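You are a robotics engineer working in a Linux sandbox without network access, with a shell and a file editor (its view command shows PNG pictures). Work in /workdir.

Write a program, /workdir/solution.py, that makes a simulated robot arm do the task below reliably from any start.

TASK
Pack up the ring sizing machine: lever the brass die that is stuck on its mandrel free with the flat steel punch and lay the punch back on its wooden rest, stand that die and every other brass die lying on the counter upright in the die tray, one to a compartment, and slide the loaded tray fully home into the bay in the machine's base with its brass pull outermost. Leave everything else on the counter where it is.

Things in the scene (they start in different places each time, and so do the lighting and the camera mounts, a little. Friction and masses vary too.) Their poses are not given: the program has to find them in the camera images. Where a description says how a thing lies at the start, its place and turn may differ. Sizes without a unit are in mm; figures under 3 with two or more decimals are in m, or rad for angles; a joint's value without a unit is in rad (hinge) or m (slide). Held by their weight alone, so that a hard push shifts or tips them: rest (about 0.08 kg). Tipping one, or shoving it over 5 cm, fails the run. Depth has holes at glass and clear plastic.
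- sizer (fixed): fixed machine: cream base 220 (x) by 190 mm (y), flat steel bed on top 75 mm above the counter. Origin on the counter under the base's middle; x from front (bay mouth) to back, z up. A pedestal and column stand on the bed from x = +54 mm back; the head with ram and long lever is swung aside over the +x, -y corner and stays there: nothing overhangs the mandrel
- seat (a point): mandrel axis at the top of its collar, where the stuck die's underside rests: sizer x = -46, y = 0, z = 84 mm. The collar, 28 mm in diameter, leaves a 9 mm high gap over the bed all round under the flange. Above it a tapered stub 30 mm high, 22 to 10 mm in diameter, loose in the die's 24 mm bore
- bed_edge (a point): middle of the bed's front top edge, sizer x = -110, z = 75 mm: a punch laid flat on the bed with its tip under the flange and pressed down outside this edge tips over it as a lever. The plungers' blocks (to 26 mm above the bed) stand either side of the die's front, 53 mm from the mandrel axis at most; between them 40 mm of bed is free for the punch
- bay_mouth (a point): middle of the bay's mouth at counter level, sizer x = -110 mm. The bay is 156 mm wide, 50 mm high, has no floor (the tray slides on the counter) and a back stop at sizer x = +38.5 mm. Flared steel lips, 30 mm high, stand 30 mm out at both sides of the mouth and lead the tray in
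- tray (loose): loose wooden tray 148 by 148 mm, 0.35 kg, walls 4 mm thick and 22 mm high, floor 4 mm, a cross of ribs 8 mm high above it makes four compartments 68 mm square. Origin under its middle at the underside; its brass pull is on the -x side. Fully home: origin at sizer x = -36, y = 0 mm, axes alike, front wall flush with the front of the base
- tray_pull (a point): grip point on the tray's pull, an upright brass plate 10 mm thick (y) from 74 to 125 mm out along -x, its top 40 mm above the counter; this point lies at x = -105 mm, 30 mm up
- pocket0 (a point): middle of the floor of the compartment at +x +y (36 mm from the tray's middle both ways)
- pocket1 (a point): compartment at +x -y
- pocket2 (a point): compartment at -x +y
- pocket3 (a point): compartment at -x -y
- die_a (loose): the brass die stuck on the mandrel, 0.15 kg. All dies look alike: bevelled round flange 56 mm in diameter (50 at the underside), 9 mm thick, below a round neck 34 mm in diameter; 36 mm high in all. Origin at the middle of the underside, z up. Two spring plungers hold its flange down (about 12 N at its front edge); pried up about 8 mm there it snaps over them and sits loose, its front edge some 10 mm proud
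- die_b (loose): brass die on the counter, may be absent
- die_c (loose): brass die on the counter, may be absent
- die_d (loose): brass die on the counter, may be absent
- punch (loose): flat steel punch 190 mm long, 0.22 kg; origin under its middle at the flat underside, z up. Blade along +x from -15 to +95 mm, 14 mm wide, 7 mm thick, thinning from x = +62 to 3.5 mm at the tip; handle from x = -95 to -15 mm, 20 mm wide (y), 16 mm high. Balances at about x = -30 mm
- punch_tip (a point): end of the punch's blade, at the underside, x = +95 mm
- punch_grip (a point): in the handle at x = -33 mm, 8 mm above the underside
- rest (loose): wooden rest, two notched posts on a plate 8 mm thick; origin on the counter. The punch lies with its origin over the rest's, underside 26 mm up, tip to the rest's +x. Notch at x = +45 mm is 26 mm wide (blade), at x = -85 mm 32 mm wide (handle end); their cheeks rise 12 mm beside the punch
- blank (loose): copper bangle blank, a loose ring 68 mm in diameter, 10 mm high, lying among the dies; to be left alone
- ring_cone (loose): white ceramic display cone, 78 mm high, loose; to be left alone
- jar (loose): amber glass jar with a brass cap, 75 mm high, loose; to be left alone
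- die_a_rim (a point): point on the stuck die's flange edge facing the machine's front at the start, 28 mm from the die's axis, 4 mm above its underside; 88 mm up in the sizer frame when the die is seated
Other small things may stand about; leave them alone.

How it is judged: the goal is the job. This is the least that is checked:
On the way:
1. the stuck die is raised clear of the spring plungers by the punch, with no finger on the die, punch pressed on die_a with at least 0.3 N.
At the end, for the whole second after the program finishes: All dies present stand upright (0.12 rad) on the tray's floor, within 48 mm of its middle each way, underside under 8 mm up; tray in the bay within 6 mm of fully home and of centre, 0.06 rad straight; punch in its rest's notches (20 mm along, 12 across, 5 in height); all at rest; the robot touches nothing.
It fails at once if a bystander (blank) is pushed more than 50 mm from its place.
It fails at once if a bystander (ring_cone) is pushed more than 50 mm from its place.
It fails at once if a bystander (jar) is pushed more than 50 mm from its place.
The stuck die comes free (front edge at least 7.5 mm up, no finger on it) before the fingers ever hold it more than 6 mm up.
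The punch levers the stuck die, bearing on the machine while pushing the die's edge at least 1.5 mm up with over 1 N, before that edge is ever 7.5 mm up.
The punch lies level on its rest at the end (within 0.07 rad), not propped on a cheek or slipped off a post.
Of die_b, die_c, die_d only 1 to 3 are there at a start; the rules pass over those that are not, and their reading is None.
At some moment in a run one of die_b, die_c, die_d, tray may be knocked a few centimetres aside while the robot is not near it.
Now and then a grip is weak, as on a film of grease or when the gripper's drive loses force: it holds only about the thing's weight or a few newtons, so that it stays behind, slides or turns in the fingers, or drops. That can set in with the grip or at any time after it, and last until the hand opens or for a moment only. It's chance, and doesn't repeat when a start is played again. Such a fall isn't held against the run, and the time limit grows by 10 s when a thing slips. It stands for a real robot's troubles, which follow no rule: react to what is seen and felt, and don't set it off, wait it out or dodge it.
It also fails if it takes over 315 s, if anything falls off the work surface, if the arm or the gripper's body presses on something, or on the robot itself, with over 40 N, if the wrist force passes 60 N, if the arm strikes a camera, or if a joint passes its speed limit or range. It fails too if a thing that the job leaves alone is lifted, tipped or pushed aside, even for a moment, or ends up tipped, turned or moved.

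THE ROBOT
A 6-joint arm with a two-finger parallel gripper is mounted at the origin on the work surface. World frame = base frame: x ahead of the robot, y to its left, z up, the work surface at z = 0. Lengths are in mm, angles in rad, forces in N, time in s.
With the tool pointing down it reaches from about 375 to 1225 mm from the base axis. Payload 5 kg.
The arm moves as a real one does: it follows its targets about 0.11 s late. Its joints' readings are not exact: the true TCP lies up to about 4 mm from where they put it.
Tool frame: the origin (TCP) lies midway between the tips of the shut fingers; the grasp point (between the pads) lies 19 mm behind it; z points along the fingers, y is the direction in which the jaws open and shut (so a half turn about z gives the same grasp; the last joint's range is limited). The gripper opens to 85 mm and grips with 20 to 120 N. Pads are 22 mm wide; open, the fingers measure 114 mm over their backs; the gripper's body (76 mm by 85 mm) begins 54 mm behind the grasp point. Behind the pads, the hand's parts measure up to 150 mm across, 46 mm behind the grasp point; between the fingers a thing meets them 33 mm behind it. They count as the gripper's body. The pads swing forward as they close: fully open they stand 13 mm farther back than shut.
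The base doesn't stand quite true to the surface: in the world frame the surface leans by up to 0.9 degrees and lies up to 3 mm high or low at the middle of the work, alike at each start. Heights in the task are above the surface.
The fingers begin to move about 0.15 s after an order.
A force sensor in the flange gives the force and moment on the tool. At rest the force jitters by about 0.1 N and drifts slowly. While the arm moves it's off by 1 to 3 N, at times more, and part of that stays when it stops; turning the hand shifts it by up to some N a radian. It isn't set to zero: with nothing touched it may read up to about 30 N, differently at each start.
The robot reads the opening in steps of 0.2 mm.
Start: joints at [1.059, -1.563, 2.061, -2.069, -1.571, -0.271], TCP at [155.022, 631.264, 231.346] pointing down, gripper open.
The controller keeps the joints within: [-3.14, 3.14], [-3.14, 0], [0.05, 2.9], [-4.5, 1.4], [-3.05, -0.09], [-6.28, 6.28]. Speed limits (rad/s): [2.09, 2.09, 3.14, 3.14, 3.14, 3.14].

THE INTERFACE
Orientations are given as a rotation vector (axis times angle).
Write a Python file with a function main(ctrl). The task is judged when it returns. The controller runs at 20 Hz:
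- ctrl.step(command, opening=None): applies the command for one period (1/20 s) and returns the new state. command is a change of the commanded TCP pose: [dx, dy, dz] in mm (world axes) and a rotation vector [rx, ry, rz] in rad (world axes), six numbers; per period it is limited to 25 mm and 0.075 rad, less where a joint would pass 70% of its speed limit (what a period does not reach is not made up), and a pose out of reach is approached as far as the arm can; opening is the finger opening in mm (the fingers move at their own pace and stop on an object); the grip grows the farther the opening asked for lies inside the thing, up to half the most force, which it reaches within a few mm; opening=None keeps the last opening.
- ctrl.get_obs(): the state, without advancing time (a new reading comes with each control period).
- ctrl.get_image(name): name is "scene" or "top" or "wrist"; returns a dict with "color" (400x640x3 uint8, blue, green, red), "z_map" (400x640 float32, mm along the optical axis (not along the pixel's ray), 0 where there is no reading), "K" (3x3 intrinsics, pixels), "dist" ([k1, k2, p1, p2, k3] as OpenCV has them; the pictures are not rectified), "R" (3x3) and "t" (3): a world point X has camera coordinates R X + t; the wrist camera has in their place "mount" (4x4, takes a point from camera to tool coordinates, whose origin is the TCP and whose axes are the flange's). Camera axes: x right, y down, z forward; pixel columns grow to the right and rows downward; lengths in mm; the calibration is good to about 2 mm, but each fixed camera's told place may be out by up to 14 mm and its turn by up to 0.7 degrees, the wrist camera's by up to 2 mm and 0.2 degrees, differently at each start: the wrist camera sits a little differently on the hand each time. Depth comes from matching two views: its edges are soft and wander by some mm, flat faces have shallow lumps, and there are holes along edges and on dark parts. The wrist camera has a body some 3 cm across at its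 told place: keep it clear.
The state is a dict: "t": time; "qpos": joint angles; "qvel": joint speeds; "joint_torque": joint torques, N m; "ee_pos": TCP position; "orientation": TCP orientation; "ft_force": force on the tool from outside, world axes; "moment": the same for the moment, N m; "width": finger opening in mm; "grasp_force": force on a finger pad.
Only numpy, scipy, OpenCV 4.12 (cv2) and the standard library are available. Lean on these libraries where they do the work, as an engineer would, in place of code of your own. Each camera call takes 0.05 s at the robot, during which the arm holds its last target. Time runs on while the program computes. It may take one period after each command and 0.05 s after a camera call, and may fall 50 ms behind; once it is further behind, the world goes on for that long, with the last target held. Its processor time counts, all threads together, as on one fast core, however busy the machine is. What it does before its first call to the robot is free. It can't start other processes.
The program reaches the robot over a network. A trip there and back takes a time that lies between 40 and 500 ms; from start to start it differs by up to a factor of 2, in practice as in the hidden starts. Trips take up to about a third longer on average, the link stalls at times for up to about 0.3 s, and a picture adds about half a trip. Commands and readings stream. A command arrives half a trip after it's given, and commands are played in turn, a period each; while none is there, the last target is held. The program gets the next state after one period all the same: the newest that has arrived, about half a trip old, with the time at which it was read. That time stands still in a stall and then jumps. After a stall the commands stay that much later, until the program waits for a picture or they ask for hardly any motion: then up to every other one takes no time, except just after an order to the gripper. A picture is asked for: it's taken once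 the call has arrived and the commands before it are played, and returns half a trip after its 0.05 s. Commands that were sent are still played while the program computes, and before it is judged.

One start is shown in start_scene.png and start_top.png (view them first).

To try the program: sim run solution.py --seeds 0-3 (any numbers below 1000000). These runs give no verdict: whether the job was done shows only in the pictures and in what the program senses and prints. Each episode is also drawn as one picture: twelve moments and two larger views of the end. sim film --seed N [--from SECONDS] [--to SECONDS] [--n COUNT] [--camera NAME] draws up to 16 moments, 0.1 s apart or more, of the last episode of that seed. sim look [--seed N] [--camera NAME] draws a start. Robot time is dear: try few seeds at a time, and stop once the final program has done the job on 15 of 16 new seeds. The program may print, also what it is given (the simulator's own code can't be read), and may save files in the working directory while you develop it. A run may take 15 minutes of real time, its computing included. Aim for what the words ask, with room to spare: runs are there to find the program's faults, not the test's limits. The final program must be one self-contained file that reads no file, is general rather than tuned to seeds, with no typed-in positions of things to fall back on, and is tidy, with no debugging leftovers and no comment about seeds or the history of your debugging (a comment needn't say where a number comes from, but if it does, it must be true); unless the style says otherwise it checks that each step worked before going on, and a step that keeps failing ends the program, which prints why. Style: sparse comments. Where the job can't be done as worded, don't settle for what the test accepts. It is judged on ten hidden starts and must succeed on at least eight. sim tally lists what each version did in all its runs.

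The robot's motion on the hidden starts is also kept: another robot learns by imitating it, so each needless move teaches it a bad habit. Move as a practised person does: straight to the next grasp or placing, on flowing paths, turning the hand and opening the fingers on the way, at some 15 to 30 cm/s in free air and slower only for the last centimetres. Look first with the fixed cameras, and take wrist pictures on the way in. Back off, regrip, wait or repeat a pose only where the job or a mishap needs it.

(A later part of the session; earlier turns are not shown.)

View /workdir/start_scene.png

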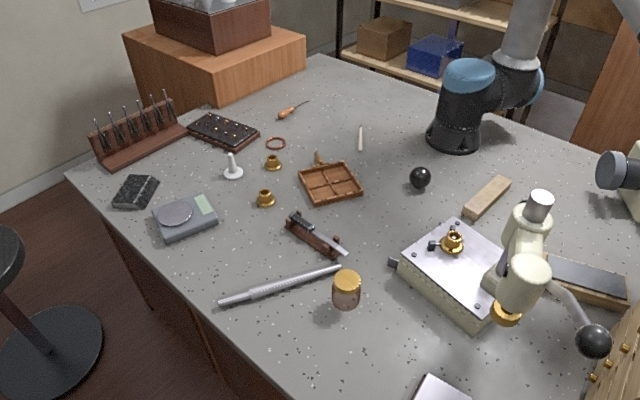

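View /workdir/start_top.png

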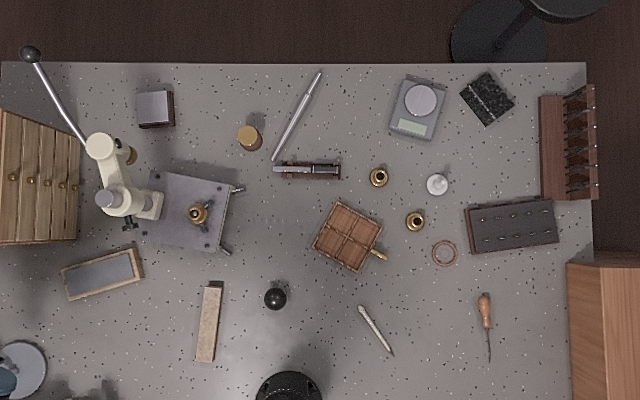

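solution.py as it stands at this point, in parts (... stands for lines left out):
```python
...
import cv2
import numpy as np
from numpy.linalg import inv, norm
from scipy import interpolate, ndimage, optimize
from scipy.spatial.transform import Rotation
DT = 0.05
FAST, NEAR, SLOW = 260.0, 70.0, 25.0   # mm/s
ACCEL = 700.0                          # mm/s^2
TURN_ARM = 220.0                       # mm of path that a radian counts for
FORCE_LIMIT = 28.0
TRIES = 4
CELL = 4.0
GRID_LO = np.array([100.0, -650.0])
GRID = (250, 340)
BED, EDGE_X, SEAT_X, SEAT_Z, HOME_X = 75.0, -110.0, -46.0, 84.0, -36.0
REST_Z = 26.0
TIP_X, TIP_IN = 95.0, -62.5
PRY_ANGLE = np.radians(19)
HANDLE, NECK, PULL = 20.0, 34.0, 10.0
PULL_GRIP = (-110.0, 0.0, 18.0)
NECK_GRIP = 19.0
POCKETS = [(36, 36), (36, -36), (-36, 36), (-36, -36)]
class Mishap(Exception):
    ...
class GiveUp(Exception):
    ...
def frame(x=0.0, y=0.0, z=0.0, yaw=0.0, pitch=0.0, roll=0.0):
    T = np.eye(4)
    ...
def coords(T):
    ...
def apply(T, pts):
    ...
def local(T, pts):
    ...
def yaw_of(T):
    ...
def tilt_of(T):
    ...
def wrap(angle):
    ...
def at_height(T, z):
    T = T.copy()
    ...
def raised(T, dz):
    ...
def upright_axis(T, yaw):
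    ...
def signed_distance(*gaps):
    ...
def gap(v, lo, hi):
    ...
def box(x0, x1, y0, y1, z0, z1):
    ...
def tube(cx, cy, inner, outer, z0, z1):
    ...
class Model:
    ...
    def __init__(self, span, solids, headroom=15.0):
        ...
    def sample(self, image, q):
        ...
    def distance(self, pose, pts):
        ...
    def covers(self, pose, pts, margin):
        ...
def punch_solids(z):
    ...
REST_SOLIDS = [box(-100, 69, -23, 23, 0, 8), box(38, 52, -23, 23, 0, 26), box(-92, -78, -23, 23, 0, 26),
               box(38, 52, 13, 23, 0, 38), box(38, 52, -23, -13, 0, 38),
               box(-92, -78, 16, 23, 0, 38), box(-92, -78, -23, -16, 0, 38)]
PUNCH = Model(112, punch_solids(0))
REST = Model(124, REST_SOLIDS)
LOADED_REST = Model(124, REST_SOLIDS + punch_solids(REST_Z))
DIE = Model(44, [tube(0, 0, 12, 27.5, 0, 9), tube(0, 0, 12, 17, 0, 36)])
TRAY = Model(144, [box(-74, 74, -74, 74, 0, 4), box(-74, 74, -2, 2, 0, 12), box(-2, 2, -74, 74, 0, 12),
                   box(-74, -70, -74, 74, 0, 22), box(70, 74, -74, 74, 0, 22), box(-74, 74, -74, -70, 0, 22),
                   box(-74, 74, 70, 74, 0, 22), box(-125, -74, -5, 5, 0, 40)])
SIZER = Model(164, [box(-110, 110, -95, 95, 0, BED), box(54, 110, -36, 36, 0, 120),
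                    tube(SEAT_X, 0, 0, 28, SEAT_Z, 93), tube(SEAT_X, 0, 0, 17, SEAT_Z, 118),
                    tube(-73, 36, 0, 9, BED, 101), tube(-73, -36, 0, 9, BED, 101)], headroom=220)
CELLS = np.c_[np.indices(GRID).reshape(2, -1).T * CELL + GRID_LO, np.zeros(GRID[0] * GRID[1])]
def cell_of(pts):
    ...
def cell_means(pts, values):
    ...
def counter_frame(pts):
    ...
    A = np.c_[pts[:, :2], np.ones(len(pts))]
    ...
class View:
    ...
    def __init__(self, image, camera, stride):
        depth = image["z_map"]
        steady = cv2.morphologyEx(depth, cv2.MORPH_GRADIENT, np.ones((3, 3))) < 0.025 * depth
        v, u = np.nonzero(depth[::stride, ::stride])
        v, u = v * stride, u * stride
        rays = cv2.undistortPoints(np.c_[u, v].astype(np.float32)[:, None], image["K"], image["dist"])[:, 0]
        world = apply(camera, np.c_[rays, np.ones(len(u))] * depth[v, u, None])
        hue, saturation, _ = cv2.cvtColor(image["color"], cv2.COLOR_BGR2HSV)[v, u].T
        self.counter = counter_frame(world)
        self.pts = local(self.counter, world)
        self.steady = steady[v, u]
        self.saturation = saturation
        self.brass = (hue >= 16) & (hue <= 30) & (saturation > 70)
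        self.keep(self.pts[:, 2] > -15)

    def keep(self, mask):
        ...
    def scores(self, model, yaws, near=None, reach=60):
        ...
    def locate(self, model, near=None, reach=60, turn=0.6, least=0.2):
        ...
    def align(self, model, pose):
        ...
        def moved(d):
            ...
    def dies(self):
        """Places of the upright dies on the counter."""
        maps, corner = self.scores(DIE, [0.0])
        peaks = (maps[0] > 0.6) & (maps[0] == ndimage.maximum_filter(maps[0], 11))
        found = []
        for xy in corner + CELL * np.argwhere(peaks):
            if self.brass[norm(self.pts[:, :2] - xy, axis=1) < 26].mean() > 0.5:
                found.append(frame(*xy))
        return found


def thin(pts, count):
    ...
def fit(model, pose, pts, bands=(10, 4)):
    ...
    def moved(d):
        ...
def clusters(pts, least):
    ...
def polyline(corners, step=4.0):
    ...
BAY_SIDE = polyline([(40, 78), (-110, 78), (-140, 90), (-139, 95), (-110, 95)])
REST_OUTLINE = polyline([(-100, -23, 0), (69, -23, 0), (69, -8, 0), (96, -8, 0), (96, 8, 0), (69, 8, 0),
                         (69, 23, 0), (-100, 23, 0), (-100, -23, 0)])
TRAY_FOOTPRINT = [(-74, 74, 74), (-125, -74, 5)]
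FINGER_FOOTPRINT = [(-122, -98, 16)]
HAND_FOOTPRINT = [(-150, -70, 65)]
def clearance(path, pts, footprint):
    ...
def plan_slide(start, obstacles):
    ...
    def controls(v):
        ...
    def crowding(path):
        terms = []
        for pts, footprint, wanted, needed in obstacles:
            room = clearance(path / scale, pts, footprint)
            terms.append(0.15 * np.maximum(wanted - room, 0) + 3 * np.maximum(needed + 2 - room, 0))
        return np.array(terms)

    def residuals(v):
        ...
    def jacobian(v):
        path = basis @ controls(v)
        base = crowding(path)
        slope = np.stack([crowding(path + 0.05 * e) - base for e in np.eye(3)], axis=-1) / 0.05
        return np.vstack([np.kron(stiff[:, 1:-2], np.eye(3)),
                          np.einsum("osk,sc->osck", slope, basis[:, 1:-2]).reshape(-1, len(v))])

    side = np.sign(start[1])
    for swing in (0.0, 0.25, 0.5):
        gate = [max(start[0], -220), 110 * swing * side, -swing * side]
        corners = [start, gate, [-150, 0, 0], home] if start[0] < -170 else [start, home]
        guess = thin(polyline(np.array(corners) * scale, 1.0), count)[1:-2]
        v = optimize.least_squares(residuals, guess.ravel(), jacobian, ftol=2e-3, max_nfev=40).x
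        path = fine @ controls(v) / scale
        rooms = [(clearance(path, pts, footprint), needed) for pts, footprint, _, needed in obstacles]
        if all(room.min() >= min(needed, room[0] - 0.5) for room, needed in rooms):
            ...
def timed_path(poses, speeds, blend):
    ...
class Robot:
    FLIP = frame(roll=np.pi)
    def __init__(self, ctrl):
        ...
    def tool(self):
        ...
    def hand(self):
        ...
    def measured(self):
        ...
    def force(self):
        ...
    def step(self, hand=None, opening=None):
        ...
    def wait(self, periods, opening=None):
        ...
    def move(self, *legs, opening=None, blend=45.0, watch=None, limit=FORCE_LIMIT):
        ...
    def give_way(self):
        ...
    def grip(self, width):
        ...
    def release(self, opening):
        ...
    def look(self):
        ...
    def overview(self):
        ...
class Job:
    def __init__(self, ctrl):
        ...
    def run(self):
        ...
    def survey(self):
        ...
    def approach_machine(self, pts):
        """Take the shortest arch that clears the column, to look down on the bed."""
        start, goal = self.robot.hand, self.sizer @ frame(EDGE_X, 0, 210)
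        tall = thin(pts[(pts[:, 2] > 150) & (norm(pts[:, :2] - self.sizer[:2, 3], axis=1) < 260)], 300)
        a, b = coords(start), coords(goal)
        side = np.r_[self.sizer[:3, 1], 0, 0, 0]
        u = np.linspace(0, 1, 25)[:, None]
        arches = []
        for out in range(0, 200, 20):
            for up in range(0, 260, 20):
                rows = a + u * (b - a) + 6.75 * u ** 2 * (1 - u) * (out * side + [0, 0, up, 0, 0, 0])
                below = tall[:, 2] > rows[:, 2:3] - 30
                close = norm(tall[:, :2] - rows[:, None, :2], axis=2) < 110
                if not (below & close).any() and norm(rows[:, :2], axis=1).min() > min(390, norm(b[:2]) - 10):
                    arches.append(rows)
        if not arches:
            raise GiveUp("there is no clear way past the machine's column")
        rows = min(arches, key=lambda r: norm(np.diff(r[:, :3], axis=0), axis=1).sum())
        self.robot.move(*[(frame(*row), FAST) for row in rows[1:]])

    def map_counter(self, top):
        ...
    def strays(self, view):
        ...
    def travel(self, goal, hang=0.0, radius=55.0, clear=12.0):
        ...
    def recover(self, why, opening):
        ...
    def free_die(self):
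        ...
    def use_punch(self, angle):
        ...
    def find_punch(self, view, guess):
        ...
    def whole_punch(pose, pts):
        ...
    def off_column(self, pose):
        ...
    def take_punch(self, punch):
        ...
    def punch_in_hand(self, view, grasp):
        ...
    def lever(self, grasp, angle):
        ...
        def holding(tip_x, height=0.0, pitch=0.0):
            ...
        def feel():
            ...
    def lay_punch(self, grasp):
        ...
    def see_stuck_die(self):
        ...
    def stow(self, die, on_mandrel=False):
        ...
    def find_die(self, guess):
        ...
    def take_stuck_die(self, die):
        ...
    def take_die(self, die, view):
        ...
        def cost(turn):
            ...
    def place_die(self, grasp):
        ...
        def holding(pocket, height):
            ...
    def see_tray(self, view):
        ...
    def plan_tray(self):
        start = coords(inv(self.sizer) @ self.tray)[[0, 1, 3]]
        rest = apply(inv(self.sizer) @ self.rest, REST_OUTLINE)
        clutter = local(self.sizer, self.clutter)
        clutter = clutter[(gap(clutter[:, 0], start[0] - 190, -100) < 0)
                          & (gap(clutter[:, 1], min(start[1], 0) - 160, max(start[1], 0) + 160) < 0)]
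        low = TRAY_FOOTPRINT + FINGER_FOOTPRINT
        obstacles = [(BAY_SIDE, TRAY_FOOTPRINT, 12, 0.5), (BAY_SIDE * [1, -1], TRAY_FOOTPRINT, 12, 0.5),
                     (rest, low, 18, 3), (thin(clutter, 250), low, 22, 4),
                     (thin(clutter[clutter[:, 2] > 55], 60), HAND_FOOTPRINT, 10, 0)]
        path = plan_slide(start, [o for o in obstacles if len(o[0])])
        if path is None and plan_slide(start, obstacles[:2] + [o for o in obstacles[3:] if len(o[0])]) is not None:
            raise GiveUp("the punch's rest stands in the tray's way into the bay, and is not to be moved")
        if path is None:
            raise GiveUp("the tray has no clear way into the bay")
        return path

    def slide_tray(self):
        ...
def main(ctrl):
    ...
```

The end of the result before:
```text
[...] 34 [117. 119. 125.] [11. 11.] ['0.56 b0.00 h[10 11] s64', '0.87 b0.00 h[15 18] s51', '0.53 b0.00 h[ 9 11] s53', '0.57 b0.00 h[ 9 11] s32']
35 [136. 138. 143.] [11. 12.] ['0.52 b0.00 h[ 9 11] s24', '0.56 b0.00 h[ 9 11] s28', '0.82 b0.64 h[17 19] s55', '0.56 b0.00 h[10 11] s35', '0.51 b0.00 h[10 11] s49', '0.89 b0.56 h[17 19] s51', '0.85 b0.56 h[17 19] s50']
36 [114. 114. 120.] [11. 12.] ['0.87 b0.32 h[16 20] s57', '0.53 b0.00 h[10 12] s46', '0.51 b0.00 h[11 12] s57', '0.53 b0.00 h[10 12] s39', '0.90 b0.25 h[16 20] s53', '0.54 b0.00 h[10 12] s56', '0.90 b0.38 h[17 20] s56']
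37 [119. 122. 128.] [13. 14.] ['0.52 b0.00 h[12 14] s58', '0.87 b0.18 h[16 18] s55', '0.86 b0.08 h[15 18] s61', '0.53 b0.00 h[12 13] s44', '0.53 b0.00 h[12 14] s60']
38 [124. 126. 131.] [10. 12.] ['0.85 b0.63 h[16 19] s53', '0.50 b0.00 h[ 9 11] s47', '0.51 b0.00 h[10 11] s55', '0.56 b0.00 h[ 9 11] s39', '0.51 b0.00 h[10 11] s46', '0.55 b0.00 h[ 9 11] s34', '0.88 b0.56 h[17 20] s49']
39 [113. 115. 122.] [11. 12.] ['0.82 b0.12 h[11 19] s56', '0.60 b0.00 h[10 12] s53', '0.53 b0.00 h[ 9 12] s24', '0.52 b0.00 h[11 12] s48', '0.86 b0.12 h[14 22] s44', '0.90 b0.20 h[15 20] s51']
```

```bash
cd /workdir; python3 - <<'E'
s=open('solution.py').read()
s=s.replace("(hue >= 16) & (hue <= 30) & (saturation > 70)","(hue >= 13) & (hue <= 35) & (saturation > 40)")
s=s.replace("maps[0] > 0.6)","maps[0] > 0.7)").replace("< 26].mean() > 0.5","< 26].mean() > 0.3")
s=s.replace("u = np.linspace(0, 1, 25)[:, None]\n        arches","u = np.sin(np.linspace(0, np.pi / 2, 25))[:, None]\n        arches")
s=s.replace("6.75 * u ** 2 * (1 - u) *","2.6 * u * np.sqrt(1 - u) *")
s=s.replace("axis=2) < 110","axis=2) < 105")
s=s.replace("3 * np.maximum(needed + 2 - room, 0))","(3 * np.maximum(needed + 2 - room, 0) + 20 * np.maximum(needed + 0.6 - room, 0)))")
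s=s.replace("TRAY_FOOTPRINT, 12, 0.5)","TRAY_FOOTPRINT, 12, -0.3)").replace("(rest, low, 18, 3)","(rest, low, 18, 2)")
s=s.replace("        if all(room.min()","        print([r.min().round(1) for r,_ in rooms]) if DBG else 0\n        if all(room.min()").replace("TRIES = 4\n","TRIES = 4\nDBG=0\n")
open('solution.py','w').write(s)
E
sed -i 's/im=load(i)\[.top.\]; t=/s.DBG=i in(4,7,35,37,8,36); &/' t6.py; OMP_NUM_THREADS=1 python3 t6.py
```

View /workdir/a.png

```text
0 0.8 0.95 0.85 3 0.92 0.03 z 230.0 plan 0.17 [ 3.9  3.4 51.2 65.6]
1 0.8 0.92 0.83 2 0.79 0.03 z 230.0 plan 0.24 the punch's rest stands in the tray's way into the bay, and is not to be moved
2 0.82 0.95 0.9 3 0.78 0.03 z 317.0 plan 0.18 [ 3.1  3.7 80.8 44.4]
3 0.81 0.91 0.81 1 0.86 0.04 z 317.0 plan 0.18 [ 4.   4.  77.7 62.8]
[np.float64(0.7), np.float64(1.3), np.float64(3.2), np.float64(59.7), np.float64(76.8)]
4 0.8 0.93 0.81 3 0.94 0.03 z 230.0 plan 0.22 [ 0.7  1.3  3.2 35.1]
5 0.81 0.91 0.73 1 0.86 0.03 z 230.0 plan 0.11 [ 3.9  3.9 30.4 70.6]
6 0.8 0.91 0.81 3 0.87 0.04 z 230.0 plan 0.14 [ 3.9  3.8 42.8 72.6]
[np.float64(-18.3), np.float64(-4.0), np.float64(-11.9), np.float64(-6.7), np.float64(118.0)]
[np.float64(-3.7), np.float64(-2.2), np.float64(-0.6), np.float64(0.5), np.float64(138.7)]
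[np.float64(-3.2), np.float64(-2.1), np.float64(-1.4), np.float64(0.1), np.float64(142.5)]
[np.float64(-2.9), np.float64(-1.7), np.float64(0.6), np.float64(140.2)]
[np.float64(-2.8), np.float64(-1.3), np.float64(-0.0), np.float64(142.5)]
[np.float64(-2.7), np.float64(-1.5), np.float64(-0.0), np.float64(142.2)]
7 0.8 0.93 0.84 2 0.84 0.03 z 230.0 plan 0.4 the tray has no clear way into the bay
[np.float64(-1.9), np.float64(-0.7), np.float64(-0.1), np.float64(35.9), np.float64(138.9)]
[np.float64(-1.6), np.float64(-0.7), np.float64(-0.9), np.float64(35.9), np.float64(138.6)]
[np.float64(-1.5), np.float64(-0.7), np.float64(-0.8), np.float64(35.9), np.float64(138.1)]
[np.float64(4.0), np.float64(3.5), np.float64(35.9), np.float64(144.2)]
8 0.8 0.92 0.77 1 0.83 0.03 z 230.0 plan 0.21 the punch's rest stands in the tray's way into the bay, and is not to be moved
9 0.78 0.94 0.87 1 0.83 0.03 z 230.0 plan 0.28 the punch's rest stands in the tray's way into the bay, and is not to be moved
10 0.8 0.89 0.8 3 0.78 0.03 z 230.0 plan 0.14 [ 4.   3.9 80.8 59.8]
11 0.8 0.91 0.79 3 0.82 0.04 z 230.0 plan 0.18 [ 3.9  3.9 56.5 45.2]
12 0.81 0.91 0.84 1 0.83 0.04 z 230.0 plan 0.17 [ 3.8  3.7 33.5 26.6]
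13 0.82 0.9 0.89 1 0.99 0.03 z 230.0 plan 0.15 [ 3.8  3.9 33.5 74.2]
14 0.8 0.94 0.77 2 0.83 0.03 z 230.0 plan 0.1 [ 4.   3.7 37.6 33.5]
15 0.8 0.92 0.78 1 0.8 0.03 z 230.0 plan 0.16 [ 3.8  3.8 85.4 70.6]
16 0.8 0.95 0.88 3 0.89 0.04 z 230.0 plan 0.17 [ 1.5  4.   8.1 75.8]
17 0.8 0.94 0.88 2 0.87 0.03 z 230.0 plan 0.11 [ 3.8  3.9 74.3 52.3]
18 0.8 0.94 0.78 1 0.88 0.03 z 230.0 plan 0.16 [ 4.   3.7 44.  70.8]
19 0.79 0.94 0.84 3 0.83 0.03 z 230.0 plan 0.11 [ 4.   4.  43.9 36.9]
20 0.81 0.9 0.83 2 0.86 0.03 z 337.0 plan 0.16 [ 3.8  4.  29.1 38.5]
21 0.79 0.93 0.81 1 0.85 0.03 z 230.0 plan 0.1 [ 4.   3.6 31.6 70.2]
22 0.81 0.92 0.76 2 0.79 0.03 z 230.0 plan 0.16 [ 3.9  3.8 50.2 63.3]
23 0.78 0.91 0.82 3 0.91 0.03 z 230.0 plan 0.17 [ 3.3  3.9 29.5 72.2]
24 0.82 0.96 0.81 1 0.86 0.04 z 230.0 plan 0.13 [ 3.8  3.9 40.6 66.2]
Traceback (most recent call last):
  File "/workdir/t6.py", line 12, in <module>
    mv=[]; j.robot.move=lambda *l:mv.extend(l); t=time.time(); j.approach_machine(top.pts); t2=time.time()-t
                                                               ~~~~~~~~~~~~~~~~~~^^^^^^^^^
  File "/workdir/solution.py", line 550, in approach_machine
    raise GiveUp("there is no clear way past the machine's column")
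solution.GiveUp: there is no clear way past the machine's column
```

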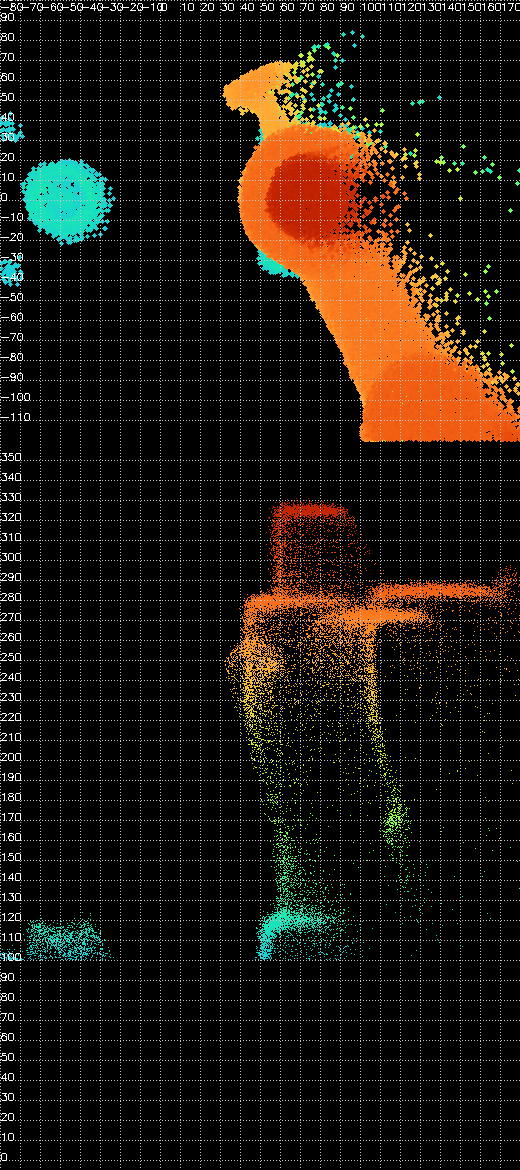

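```bash
cd /workdir; python3 - <<'E'
s=open('solution.py').read()
s=s.replace("tall = thin(pts[(pts[:, 2] > 150) & (norm(pts[:, :2] - self.sizer[:2, 3], axis=1) < 260)], 300)","""x, y, z = local(self.sizer, pts).T
        tall = thin(pts[(gap(x, 0, 200) < 0) & (abs(y) < 120) & (gap(z, 150, 345) < 0)], 300)""")
open('solution.py','w').write(s)
E
OMP_NUM_THREADS=1 python3 t6.py | tail -27
```

View /workdir/a.png

```text
20 0.81 0.9 0.83 2 0.82 0.03 z 337.0 plan 0.17 [ 3.8  4.  29.1 38.5]
21 0.79 0.93 0.81 1 0.8 0.03 z 230.0 plan 0.1 [ 4.   3.6 31.6 70.2]
22 0.81 0.92 0.76 2 0.93 0.03 z 230.0 plan 0.16 [ 3.9  3.8 50.2 63.3]
23 0.78 0.91 0.82 3 0.9 0.03 z 230.0 plan 0.12 [ 3.3  3.9 29.5 72.2]
24 0.82 0.96 0.81 1 0.85 0.03 z 230.0 plan 0.11 [ 3.8  3.9 40.6 66.2]
25 0.79 0.95 0.85 1 0.87 0.03 z 317.0 plan 0.2 [ 2.4  1.7 50.9  9. ]
26 0.81 0.93 0.86 3 0.73 0.03 z 230.0 plan 0.12 [ 3.3  3.9 30.4 72.4]
27 0.8 0.94 0.83 1 0.81 0.03 z 230.0 plan 0.13 [  4.    4.  101.5  58.3]
28 0.81 0.91 0.82 1 0.72 0.03 z 317.0 plan 0.11 [ 3.9  4.  50.  38.2]
29 0.82 0.93 0.82 1 0.77 0.03 z 337.0 plan 0.14 [ 2.9  4.  53.5 32.3]
30 0.81 0.94 0.8 1 0.78 0.03 z 230.0 plan 0.1 [ 3.3  3.3 40.8 32.6]
31 0.79 0.95 0.79 2 0.8 0.03 z 230.0 plan 0.13 [ 4.   3.8 37.4 60. ]
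32 0.8 0.94 0.76 2 0.85 0.03 z 230.0 plan 0.16 [ 4.   4.  31.4 62.7]
33 0.81 0.93 0.83 1 0.79 0.03 z 230.0 plan 0.1 [ 3.8  3.6 83.  63. ]
34 0.8 0.9 0.74 1 0.78 0.03 z 230.0 plan 0.13 [ 3.8  4.  48.6 74. ]
[np.float64(-0.4), np.float64(1.5), np.float64(3.8), np.float64(8.0), np.float64(66.6)]
[np.float64(1.7), np.float64(1.9), np.float64(9.9), np.float64(16.9), np.float64(66.6)]
35 0.79 0.95 0.88 3 0.75 0.03 z 230.0 plan 0.24 [ 1.7  1.9  9.9 16.1]
[np.float64(-5.6), np.float64(-2.5), np.float64(-5.1), np.float64(22.6)]
[np.float64(-5.9), np.float64(-3.3), np.float64(-3.4), np.float64(18.3)]
[np.float64(-6.1), np.float64(-3.0), np.float64(-4.0), np.float64(27.7)]
[np.float64(3.0), np.float64(4.0), np.float64(17.6)]
36 0.81 0.94 0.75 3 0.73 0.03 z 230.0 plan 0.17 the punch's rest stands in the tray's way into the bay, and is not to be moved
[np.float64(3.8), np.float64(3.7), np.float64(13.5), np.float64(84.7), np.float64(135.0)]
37 0.81 0.92 0.85 2 0.76 0.03 z 230.0 plan 0.16 [ 3.8  3.7 13.5 75.5]
38 0.8 0.96 0.85 2 0.76 0.03 z 230.0 plan 0.1 [ 4.   3.7 58.6 73.8]
39 0.81 0.94 0.83 3 0.8 0.03 z 230.0 plan 0.14 [ 2.7  4.  14.2 73.5]
```

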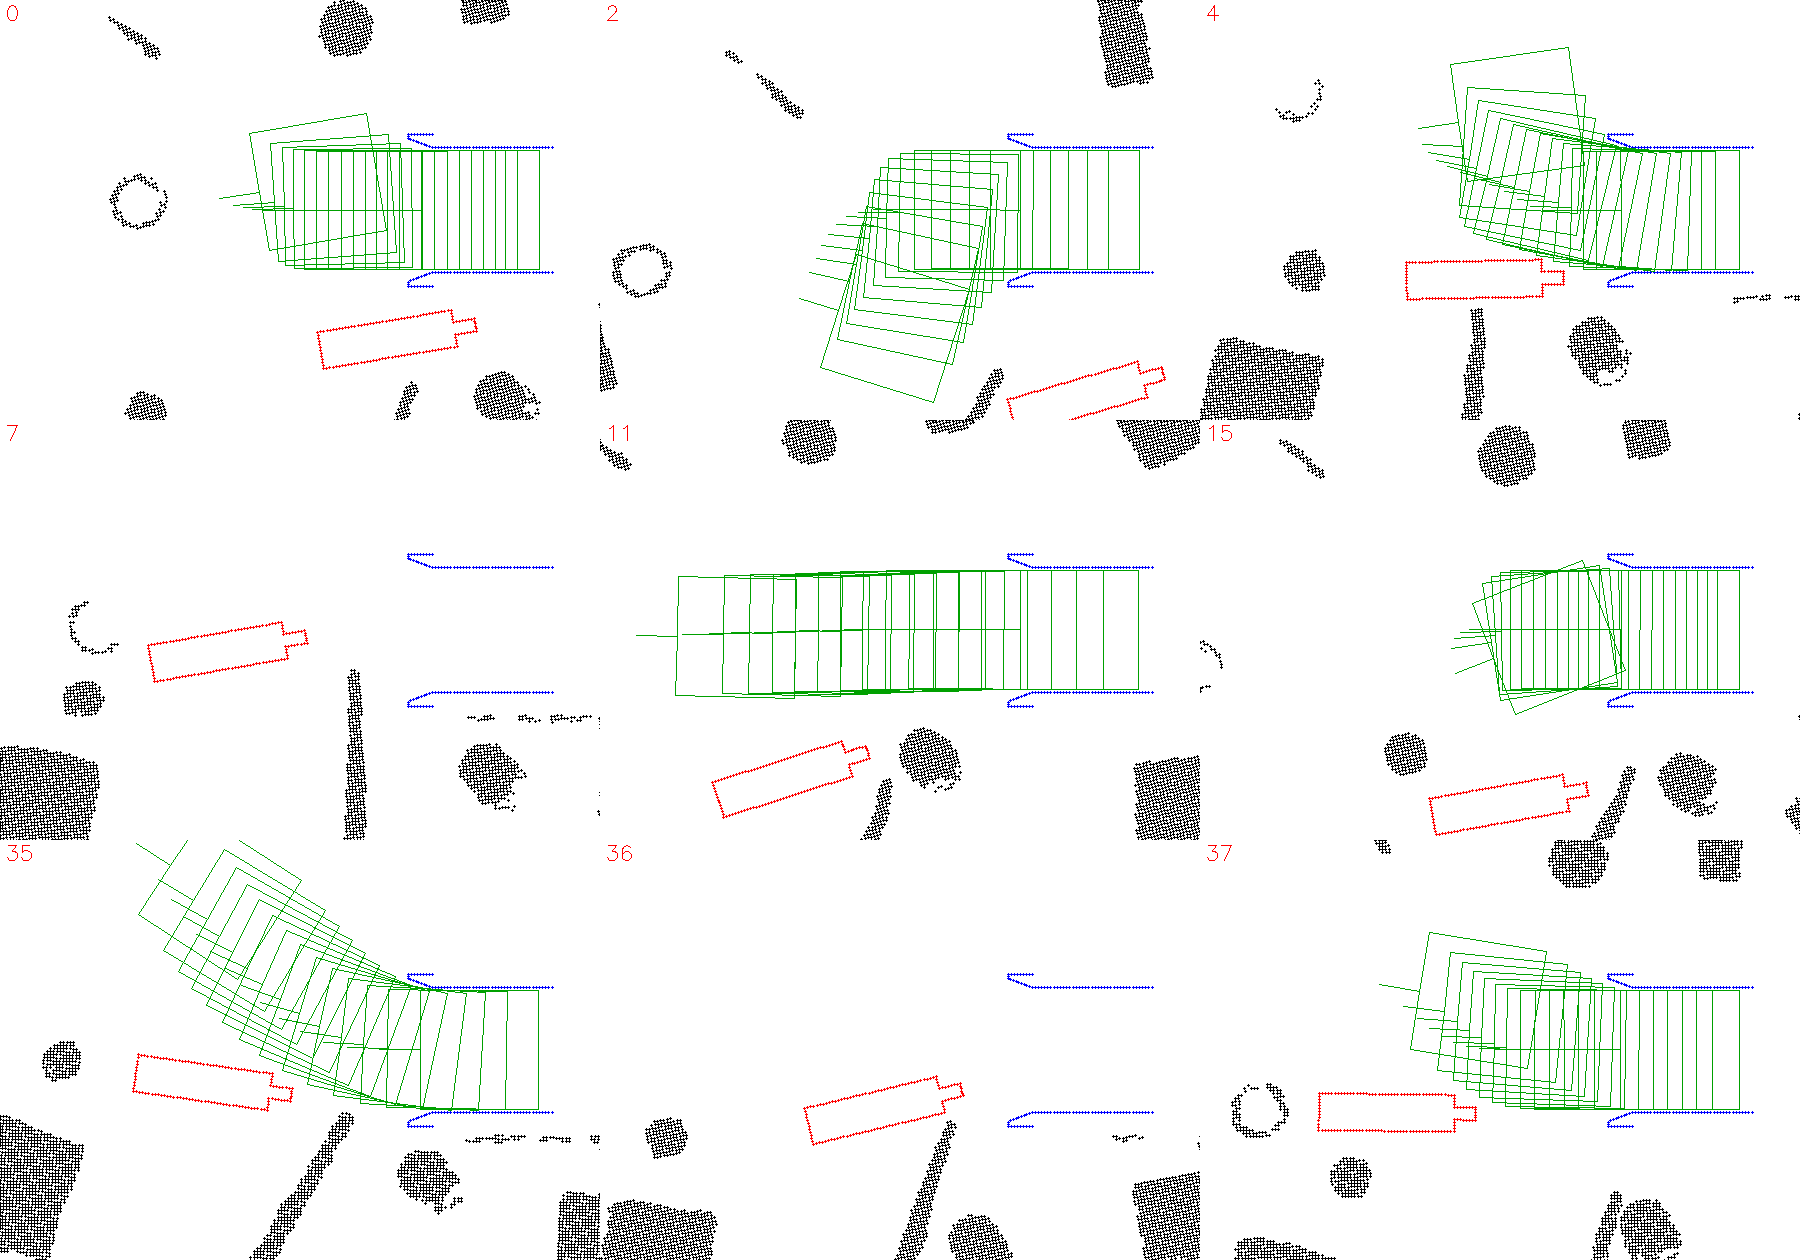

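```bash
cd /workdir; cat > mkdev.sh <<'E'
cat solution.py > dev.py; cat harness.py >> dev.py
E
cat > harness.py <<'E'

import pickle, os, time
_main=main
class Spy:
    def __init__(s,c): s.c=c; s.log=[]; s.pics=[]; s.marks=[]; s.last=None
    def get_obs(s): s.last=s.c.get_obs(); return s.last
    def step(s,cmd,opening=None):
        s.last=s.c.step(cmd,opening); s.log.append((np.array(cmd),opening,s.last)); return s.last
    def get_image(s,n):
        im=s.c.get_image(n); s.pics.append((n,im,s.c.get_obs())); return im
def fmt(T):
    if isinstance(T,np.ndarray) and T.shape==(4,4):
        c=coords(T); c[3:]=np.degrees(c[3:]); return ' '.join(f'{v:.1f}' for v in c)
    return ''
def trace(cls,name):
    f=getattr(cls,name)
    def g(self,*a,**k):
        n=len(SPY.log); t=SPY.last['t']
        r=f(self,*a,**k); SPY.marks.append((name,n,len(SPY.log)))
        F=np.array([l[2]['ft_force'] for l in SPY.log[n:]]); pk=f'F{norm(F-F[0],axis=1).max():.0f}' if len(F) else ''
        x=r[0] if isinstance(r,tuple) else r
        if name=='see_tray': x=inv(self.sizer)@self.tray
        if name=='see_stuck_die': x=inv(self.sizer)@x
        if name=='find_punch': x=inv(self.rest)@x
        if name=='survey': x=self.sizer; pk+=f' dies {len(self.dies)} shift {self.shift.round(1)}'
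        if name=='grip': pk+=f" w{SPY.last['width']:.1f} g{SPY.last['grasp_force']:.0f}"
        print(f"{t:.1f}-{SPY.last['t']:.1f} {name} [{fmt(x)}] {pk} p{len(SPY.pics)}")
        return r
    setattr(cls,name,g)
for n in 'survey find_punch take_punch punch_in_hand lever lay_punch see_stuck_die find_die place_die see_tray slide_tray'.split(): trace(Job,n)
def main(ctrl):
    global SPY
    SPY=Spy(ctrl)
    try: _main(SPY)
    finally:
        i=0
        while os.path.exists(f'/workdir/data/r{i}.pkl'): i+=1
        pickle.dump((SPY.log,SPY.pics,SPY.marks),open(f'/workdir/data/r{i}.pkl','wb')); print('log',i)
E
sh mkdev.sh; time sim run dev.py --seeds 0-0
```

```text
seed 0: ran (26.35 s, 1.12 s of it while the program computed)
  peaks (forces smoothed over 0.04 s; joint_speed as a share of its limit): {'wrist_N': 29.05, 'joint_speed': 0.31}
  printed:
    0.0-4.6 survey [570.9 194.3 0.0 76.0 0.0 0.0] F3 dies 3 shift [-5.5 -4.4  0. ] p2
    6.5-6.5 find_punch [-0.8 -1.4 26.0 0.3 -0.1 1.6]  p3
    6.5-8.0 take_punch [33.0 0.2 9.0 -0.0 0.0 1.6] F3 p3
    10.1-10.1 punch_in_hand [33.4 -2.9 8.5 1.9 0.0 -0.2]  p4
    8.0-14.7 lever [33.4 -2.9 8.5 1.9 0.0 -0.2] F6 p4
    16.7-16.7 punch_in_hand [33.4 -3.2 8.5 1.9 -0.0 -0.7]  p5
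    14.7-18.6 lay_punch [] F4 p5
    19.0-19.0 find_punch [-0.8 0.5 25.9 0.2 -0.1 0.3]  p6
    19.0-20.9 see_stuck_die [-47.2 0.6 87.7 -0.1 13.7 -0.3] F2 p7
    stopped: the tray cannot be found
    log 0
seed 0 drawn, picture: /workdir/pics/film_43_0.png
1 run

real	0m34.745s
user	0m0.030s
sys	0m0.006s
```

```bash
cd /workdir; cat > lg.py <<'E'
import pickle,sys,cv2,numpy as np
def L(i): return pickle.load(open(f'data/r{i}.pkl','rb'))
if __name__=='__main__':
    log,pics,marks=L(sys.argv[1])
    if sys.argv[2]=='p':
        I=[pics[int(k)-1][1]['color'] for k in sys.argv[3:]]
        if len(I)%2: I.append(I[0]*0)
        cv2.imwrite('a.png',np.vstack([np.hstack(I[k:k+2]) for k in range(0,len(I),2)]))
    else:
        a,b=map(float,sys.argv[2:4]); st=int(sys.argv[4]) if len(sys.argv)>4 else 2; S=[l for l in log if a<=l[2]['t']<=b]; F0=S[0][2]['ft_force']; M0=S[0][2]['moment']
        np.set_printoptions(suppress=True,precision=1,floatmode='fixed')
        for c,o,s in S[::st]: print(f"{s['t']:.2f}",s['ee_pos'],'F',s['ft_force']-F0,'M',(s['moment']-M0)*10,f"w{s['width']:.1f} g{s['grasp_force']:.0f}",o,f'v{np.linalg.norm(c[:3])*20:.0f}')
E
python3 lg.py 0 p 3 4 5 6 7 8; python3 lg.py 0 7 14.7; python3 lg.py 0 21 26.3
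```

View /workdir/a.png

```text
7.06 [685.7 -25.1  94.6] F [0.0 0.0 0.0] M [0.0 0.0 0.0] w40.0 g0 40 v193
7.16 [686.7 -25.2  78.8] F [1.2 1.0 0.8] M [-0.2 -0.3  0.0] w40.0 g0 40 v123
7.26 [687.5 -25.1  58.5] F [ 0.4  0.7 -2.1] M [-0.1 -0.3 -0.1] w40.0 g0 40 v67
7.36 [687.7 -24.9  40.4] F [ 0.8  0.1 -2.0] M [-0.0 -0.2 -0.0] w40.0 g0 40 v18
7.45 [687.7 -24.7  29.0] F [ 0.5  0.3 -2.6] M [-0.3 -0.4  0.0] w40.0 g0 10.0 v0
7.56 [687.7 -24.6  21.6] F [ 0.8  0.4 -2.2] M [ 0.0 -0.1  0.0] w40.0 g0 10.0 v0
7.64 [687.7 -24.6  19.6] F [ 0.8  0.2 -2.2] M [-0.0 -0.3  0.0] w40.0 g0 10.0 v0
7.76 [687.9 -24.6  19.2] F [ 0.9  0.4 -2.0] M [ 0.0 -0.3 -0.0] w36.4 g0 10.0 v0
7.86 [687.9 -24.6  19.1] F [ 0.9  0.0 -1.2] M [-0.3 -0.2  0.0] w21.8 g0 10.0 v0
7.95 [688.1 -24.7  19.3] F [ 1.1  0.3 -0.3] M [ 0.5 -0.6 -0.1] w18.9 g59 10.0 v0
8.06 [688.1 -24.7  19.3] F [ 1.2  0.1 -0.1] M [ 0.1 -1.1 -0.0] w18.9 g59 None v23
8.14 [688.1 -24.7  19.3] F [1.1 0.1 0.2] M [ 0.1 -1.2 -0.0] w18.9 g59 None v87
8.26 [687.8 -24.6  19.5] F [ 0.8 -0.1 -4.2] M [-0.2  0.1  0.0] w18.9 g59 None v157
8.34 [687.6 -24.6  21.5] F [ 0.2 -0.6 -4.2] M [-0.4 -0.1  0.0] w18.9 g59 None v202
8.45 [687.4 -24.7  29.9] F [-0.2  0.1 -5.2] M [-0.1 -0.2 -0.0] w18.9 g59 None v167
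8.56 [687.4 -24.8  46.1] F [ 0.2 -0.6 -5.0] M [-0.2 -0.1  0.0] w18.9 g59 None v144
8.65 [687.6 -25.1  63.4] F [ 0.5 -1.9 -4.8] M [-0.2 -0.3 -0.0] w18.9 g59 None v139
8.74 [687.0 -25.3  79.3] F [ 1.9  0.1 -3.6] M [-0.2 -1.2 -0.0] w18.9 g59 None v145
8.86 [681.8 -25.8  95.4] F [ 1.2 -0.2 -4.3] M [-0.3 -1.8  0.0] w18.9 g59 None v187
8.94 [673.4 -26.2 102.7] F [ 0.3 -0.7 -3.3] M [-0.3 -1.2  0.0] w18.9 g59 None v241
9.05 [658.3 -26.8 106.1] F [ 0.7 -0.8 -3.4] M [-0.3 -1.2  0.0] w18.9 g59 None v253
9.16 [637.9 -27.6 105.7] F [ 2.5  0.0 -3.6] M [-0.3 -1.3 -0.0] w18.9 g59 None v253
9.24 [618.7 -28.3 104.8] F [ 1.8  0.2 -4.4] M [-0.3 -0.6  0.0] w18.9 g59 None v222
9.35 [591.7 -29.3 103.4] F [ 2.1 -0.2 -4.5] M [-0.4 -0.1  0.0] w18.9 g59 None v156
9.45 [566.9 -30.1 102.1] F [ 1.4 -0.2 -3.1] M [-0.4  0.9  0.0] w18.9 g59 None v88
9.53 [548.2 -30.7 101.1] F [ 1.2 -0.2 -4.5] M [-0.4  1.8  0.1] w18.9 g59 None v25
9.65 [528.9 -31.3 100.0] F [ 0.9 -1.3 -3.9] M [-0.5  2.7  0.3] w18.9 g59 None v0
9.76 [519.4 -31.7  99.5] F [ 1.2 -0.4 -4.0] M [-0.4  1.8  0.1] w18.9 g59 None v0
10.10 [514.6 -31.9  99.3] F [ 1.6 -0.6 -3.4] M [-0.3  0.6  0.2] w18.9 g59 None v6
10.22 [514.6 -31.9  99.3] F [ 1.7 -0.4 -3.4] M [-0.4  0.5  0.1] w18.9 g59 None v50
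10.32 [514.6 -31.8  99.1] F [ 1.7 -0.5 -3.1] M [-0.6  0.6  0.1] w18.9 g59 None v102
10.43 [514.6 -30.9  97.2] F [ 1.9 -0.4 -2.8] M [-0.8  0.4  0.1] w18.9 g59 None v98
10.52 [514.4 -28.3  91.8] F [ 1.5 -0.9 -3.3] M [-0.8  0.3  0.1] w18.9 g59 None v79
10.62 [513.8 -23.8  83.0] F [ 2.2 -1.2 -3.5] M [-1.0 -0.0  0.0] w18.9 g59 None v64
10.71 [513.8 -19.7  76.8] F [ 1.5 -1.2 -3.3] M [-1.1 -0.0  0.0] w18.9 g59 None v50
10.82 [514.7 -13.4  71.8] F [ 1.5 -0.7 -4.1] M [ 0.3 -0.7 -0.0] w18.9 g59 None v42
10.92 [515.9  -8.3  69.9] F [ 2.2 -0.7 -4.5] M [-0.6 -0.5 -0.0] w18.9 g59 None v40
11.03 [517.1  -3.3  69.1] F [ 1.8 -0.9 -3.9] M [-0.7 -0.5  0.0] w18.9 g59 None v37
11.12 [518.1   0.5  68.9] F [ 0.9 -1.2 -4.5] M [-0.9 -0.5  0.0] w18.9 g59 None v13
11.22 [519.0   4.2  68.9] F [ 0.8 -0.2 -5.1] M [-0.8 -0.5  0.0] w18.9 g59 None v3
11.31 [519.8   7.2  68.9] F [ 1.3 -0.5 -4.2] M [-0.3 -0.5 -0.0] w18.9 g59 None v16
11.43 [520.2   9.1  68.8] F [ 1.7 -0.5 -4.5] M [-0.5 -0.5  0.0] w18.9 g59 None v21
11.51 [520.4   9.4  68.5] F [ 1.6 -0.2 -4.4] M [-0.6 -0.5 -0.1] w18.9 g59 None v20
11.62 [520.4   9.8  67.1] F [ 1.2 -0.4 -3.5] M [-1.1 -0.2  0.0] w18.9 g59 None v18
11.72 [520.5  10.0  65.1] F [ 2.1 -0.7 -3.5] M [-1.8 -0.4 -0.1] w18.9 g59 None v16
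11.82 [520.6  10.4  63.0] F [ 1.2 -0.7 -1.5] M [-1.6  0.2  0.1] w18.9 g59 None v16
11.93 [520.8  10.7  61.4] F [ 1.9 -1.1 -0.4] M [-2.0  0.3 -0.0] w18.9 g59 None v16
12.01 [520.9  11.0  60.1] F [ 1.3 -1.6 -1.1] M [-2.8  0.4 -0.0] w18.9 g59 None v16
12.12 [521.1  11.6  58.3] F [ 1.9 -1.3 -0.5] M [-3.6  0.3 -0.2] w18.9 g59 None v16
12.20 [521.2  11.9  57.2] F [ 1.3 -1.4  0.3] M [-4.7  1.0 -0.0] w18.9 g59 None v16
12.31 [521.4  12.5  55.6] F [ 1.2 -1.2  0.1] M [-5.8  1.2 -0.2] w18.9 g59 None v16
12.42 [521.6  13.1  54.1] F [-0.6 -2.9  1.6] M [-11.1   4.2   0.8] w18.9 g59 None v16
12.51 [521.8  13.6  52.9] F [ 0.6 -3.2  1.7] M [-13.4   3.9   0.5] w18.9 g59 None v16
12.61 [521.9  14.3  51.4] F [ 1.9 -1.1 -0.6] M [-8.8  0.2 -1.1] w18.9 g59 None v16
12.71 [522.1  15.1  50.0] F [ 1.7 -2.3  0.1] M [-9.7  0.8 -1.1] w18.9 g59 None v16
12.80 [522.2  15.9  48.8] F [ 1.7 -1.8 -0.0] M [-10.9   1.3  -1.1] w18.9 g59 None v16
12.93 [522.5  16.8  47.1] F [ 0.8 -5.0  0.5] M [-17.1   3.5  -0.6] w18.9 g59 None v16
13.02 [522.7  17.5  46.0] F [ 1.2 -6.2  0.8] M [-20.6   4.1  -1.0] w18.9 g59 None v8
13.08 [522.9  18.1  45.1] F [ 2.1 -4.0  0.8] M [-17.8   2.2  -1.8] w18.9 g59 None v0
13.22 [523.1  19.5  43.5] F [ 1.2 -2.7 -0.1] M [-13.2   2.7  -0.6] w18.9 g59 None v0
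13.32 [523.2  20.0  42.7] F [ 0.7 -3.3 -0.1] M [-13.9   3.0  -0.5] w18.9 g59 None v0
13.42 [523.3  20.1  42.6] F [ 0.4 -2.6  0.2] M [-13.7   3.3  -0.3] w18.9 g59 None v0
13.53 [523.3  20.2  42.6] F [ 0.4 -2.8  0.2] M [-14.1   3.4  -0.3] w18.9 g59 None v0
13.62 [523.3  20.2  42.6] F [ 0.4 -2.7  0.1] M [-14.2   3.3  -0.4] w18.9 g59 None v10
13.72 [523.3  20.2  42.6] F [ 0.3 -2.8  0.0] M [-14.4   3.4  -0.3] w18.9 g59 None v37
13.82 [523.2  20.1  42.7] F [ 0.7 -1.6 -0.1] M [-11.0   2.1  -0.6] w18.9 g59 None v52
13.93 [522.9  19.2  43.5] F [ 0.9 -1.6 -1.0] M [-10.5   2.2  -0.4] w18.9 g59 None v52
14.03 [522.2  16.9  45.9] F [ 1.0 -0.6 -3.4] M [-11.0   2.2  -0.4] w18.9 g59 None v56
14.11 [521.5  14.3  48.7] F [ 1.6  0.1 -2.3] M [-8.8  1.8 -0.3] w18.9 g59 None v77
14.21 [520.7  10.9  52.5] F [ 2.1  0.3 -3.1] M [-7.0  1.2 -0.3] w18.9 g59 None v96
14.32 [519.4   6.1  56.9] F [ 1.9  0.7 -3.8] M [-4.8  0.6 -0.3] w18.9 g59 None v108
14.43 [517.9  -0.3  60.7] F [ 1.3  0.4 -4.1] M [-3.5  0.3 -0.1] w18.9 g59 None v137
14.52 [516.0  -7.5  64.9] F [ 1.9  0.8 -3.9] M [-2.9  0.2 -0.1] w18.9 g59 None v116
14.61 [514.2 -14.4  71.5] F [ 2.1 -0.4 -4.3] M [-2.3 -0.2 -0.1] w18.9 g59 None v49
21.02 [554.3 128.5 168.5] F [0.0 0.0 0.0] M [0.0 0.0 0.0] w55.9 g0 52 v53
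21.08 [554.3 128.5 168.4] F [ 0.0 -0.4  0.1] M [-0.0  0.1  0.1] w55.9 g0 52 v122
21.22 [554.5 129.3 167.2] F [ 0.4 -0.8  1.4] M [-0.3  0.2  0.0] w52.2 g0 52 v166
21.32 [555.4 132.7 161.4] F [-0.3 -0.6  0.9] M [-0.1  0.3  0.1] w51.9 g0 52 v129
21.43 [556.7 138.6 151.5] F [0.3 1.1 0.1] M [ 0.7 -0.2 -0.0] w51.9 g0 52 v79
21.52 [557.9 145.0 139.0] F [-1.3  0.7  0.4] M [0.5 0.3 0.1] w51.9 g0 52 v55
21.62 [558.6 149.2 127.5] F [ 0.1  0.2 -0.2] M [0.3 0.2 0.1] w51.9 g0 52 v13
21.71 [559.0 150.8 120.4] F [-0.7 -0.1 -0.2] M [0.2 0.2 0.1] w51.9 g0 24.0 v0
21.81 [559.2 151.8 114.6] F [ 0.1  0.2 -0.1] M [0.0 0.1 0.1] w51.9 g0 24.0 v0
21.93 [559.3 152.1 112.1] F [-0.3 -0.1  1.0] M [0.0 0.3 0.1] w51.9 g0 24.0 v0
22.00 [559.4 152.2 111.8] F [-0.7 -0.0  0.8] M [0.0 0.3 0.1] w51.9 g0 24.0 v0
22.12 [559.4 152.2 111.8] F [-14.4   4.5  15.6] M [19.5 40.4  6.3] w35.1 g7 24.0 v0
22.15 [559.2 152.4 111.8] F [-25.1  -0.1  37.9] M [17.5 69.3  8.9] w32.0 g55 24.0 v0
22.15 [559.2 152.4 111.8] F [-25.1  -0.1  37.9] M [17.5 69.3  8.9] w32.0 g55 None v23
22.41 [559.1 152.4 112.1] F [-17.8  -0.0  22.4] M [10.1 49.7  6.9] w31.5 g57 None v69
22.52 [559.1 152.4 112.1] F [-17.6  -0.0  21.8] M [10.0 49.0  6.9] w31.5 g58 None v121
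22.62 [559.0 152.4 112.4] F [-10.1   1.6   5.8] M [ 7.7 28.0  4.4] w31.5 g59 None v153
22.71 [558.9 152.2 115.0] F [ 0.4 -0.1 -2.0] M [-0.7  0.0  0.0] w31.5 g60 None v99
22.82 [559.1 152.0 124.0] F [-0.0  1.0 -2.8] M [-0.6  0.3  0.1] w31.5 g60 None v32
22.92 [559.1 151.9 135.6] F [-0.9  0.1 -0.9] M [-0.6  0.5  0.1] w31.5 g60 None v2
23.01 [559.3 151.7 148.1] F [-1.6  0.7 -0.6] M [-0.4  0.4  0.1] w31.5 g60 None v14
23.12 [559.4 151.6 158.0] F [-0.8  0.3 -0.5] M [-0.3  0.4  0.1] w31.5 g60 None v44
23.21 [559.3 151.6 161.0] F [-0.9  0.7 -0.8] M [-0.1  0.5  0.0] w31.5 g60 None v109
23.31 [559.1 151.3 160.9] F [-0.5  1.1 -1.2] M [0.3 0.1 0.1] w31.5 g60 None v176
23.42 [558.1 148.2 159.8] F [ 0.1  1.8 -1.0] M [ 1.2 -0.1  0.0] w31.5 g59 None v233
23.52 [555.6 139.9 159.5] F [ 0.0  2.6 -1.1] M [ 1.0 -0.1  0.0] w31.5 g59 None v236
23.62 [551.1 123.7 159.2] F [ 0.9  1.8 -0.4] M [0.1 0.2 0.0] w31.5 g60 None v208
23.70 [546.8 108.7 159.0] F [-1.5  1.2 -0.8] M [-1.4  0.4 -0.2] w31.5 g60 None v206
23.81 [539.9  84.6 158.6] F [ 1.1  0.4 -0.6] M [-3.7  1.2 -0.1] w31.5 g60 None v208
23.92 [533.5  61.9 156.6] F [ 0.3 -1.1 -0.2] M [-4.6  1.4 -0.1] w31.5 g60 None v215
24.01 [528.6  44.6 151.2] F [-0.7  0.0  0.8] M [-5.5  1.5 -0.1] w31.5 g60 None v192
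24.06 [526.2  35.9 146.3] F [-1.2 -0.2 -0.3] M [-6.2  1.9 -0.1] w31.5 g60 None v125
24.06 [526.2  35.9 146.3] F [-1.2 -0.2 -0.3] M [-6.2  1.9 -0.1] w31.5 g60 None v55
24.30 [517.2   5.8 110.2] F [-0.7 -1.9 -2.7] M [-10.9   3.3  -0.1] w31.5 g60 None v7
24.43 [516.0   2.3 104.4] F [-0.4  0.8  2.6] M [-4.7  1.8 -0.0] w31.5 g60 None v0
24.50 [515.6  -0.7  99.8] F [-0.5 -0.2  0.9] M [-6.2  1.7 -0.2] w31.5 g60 None v0
```

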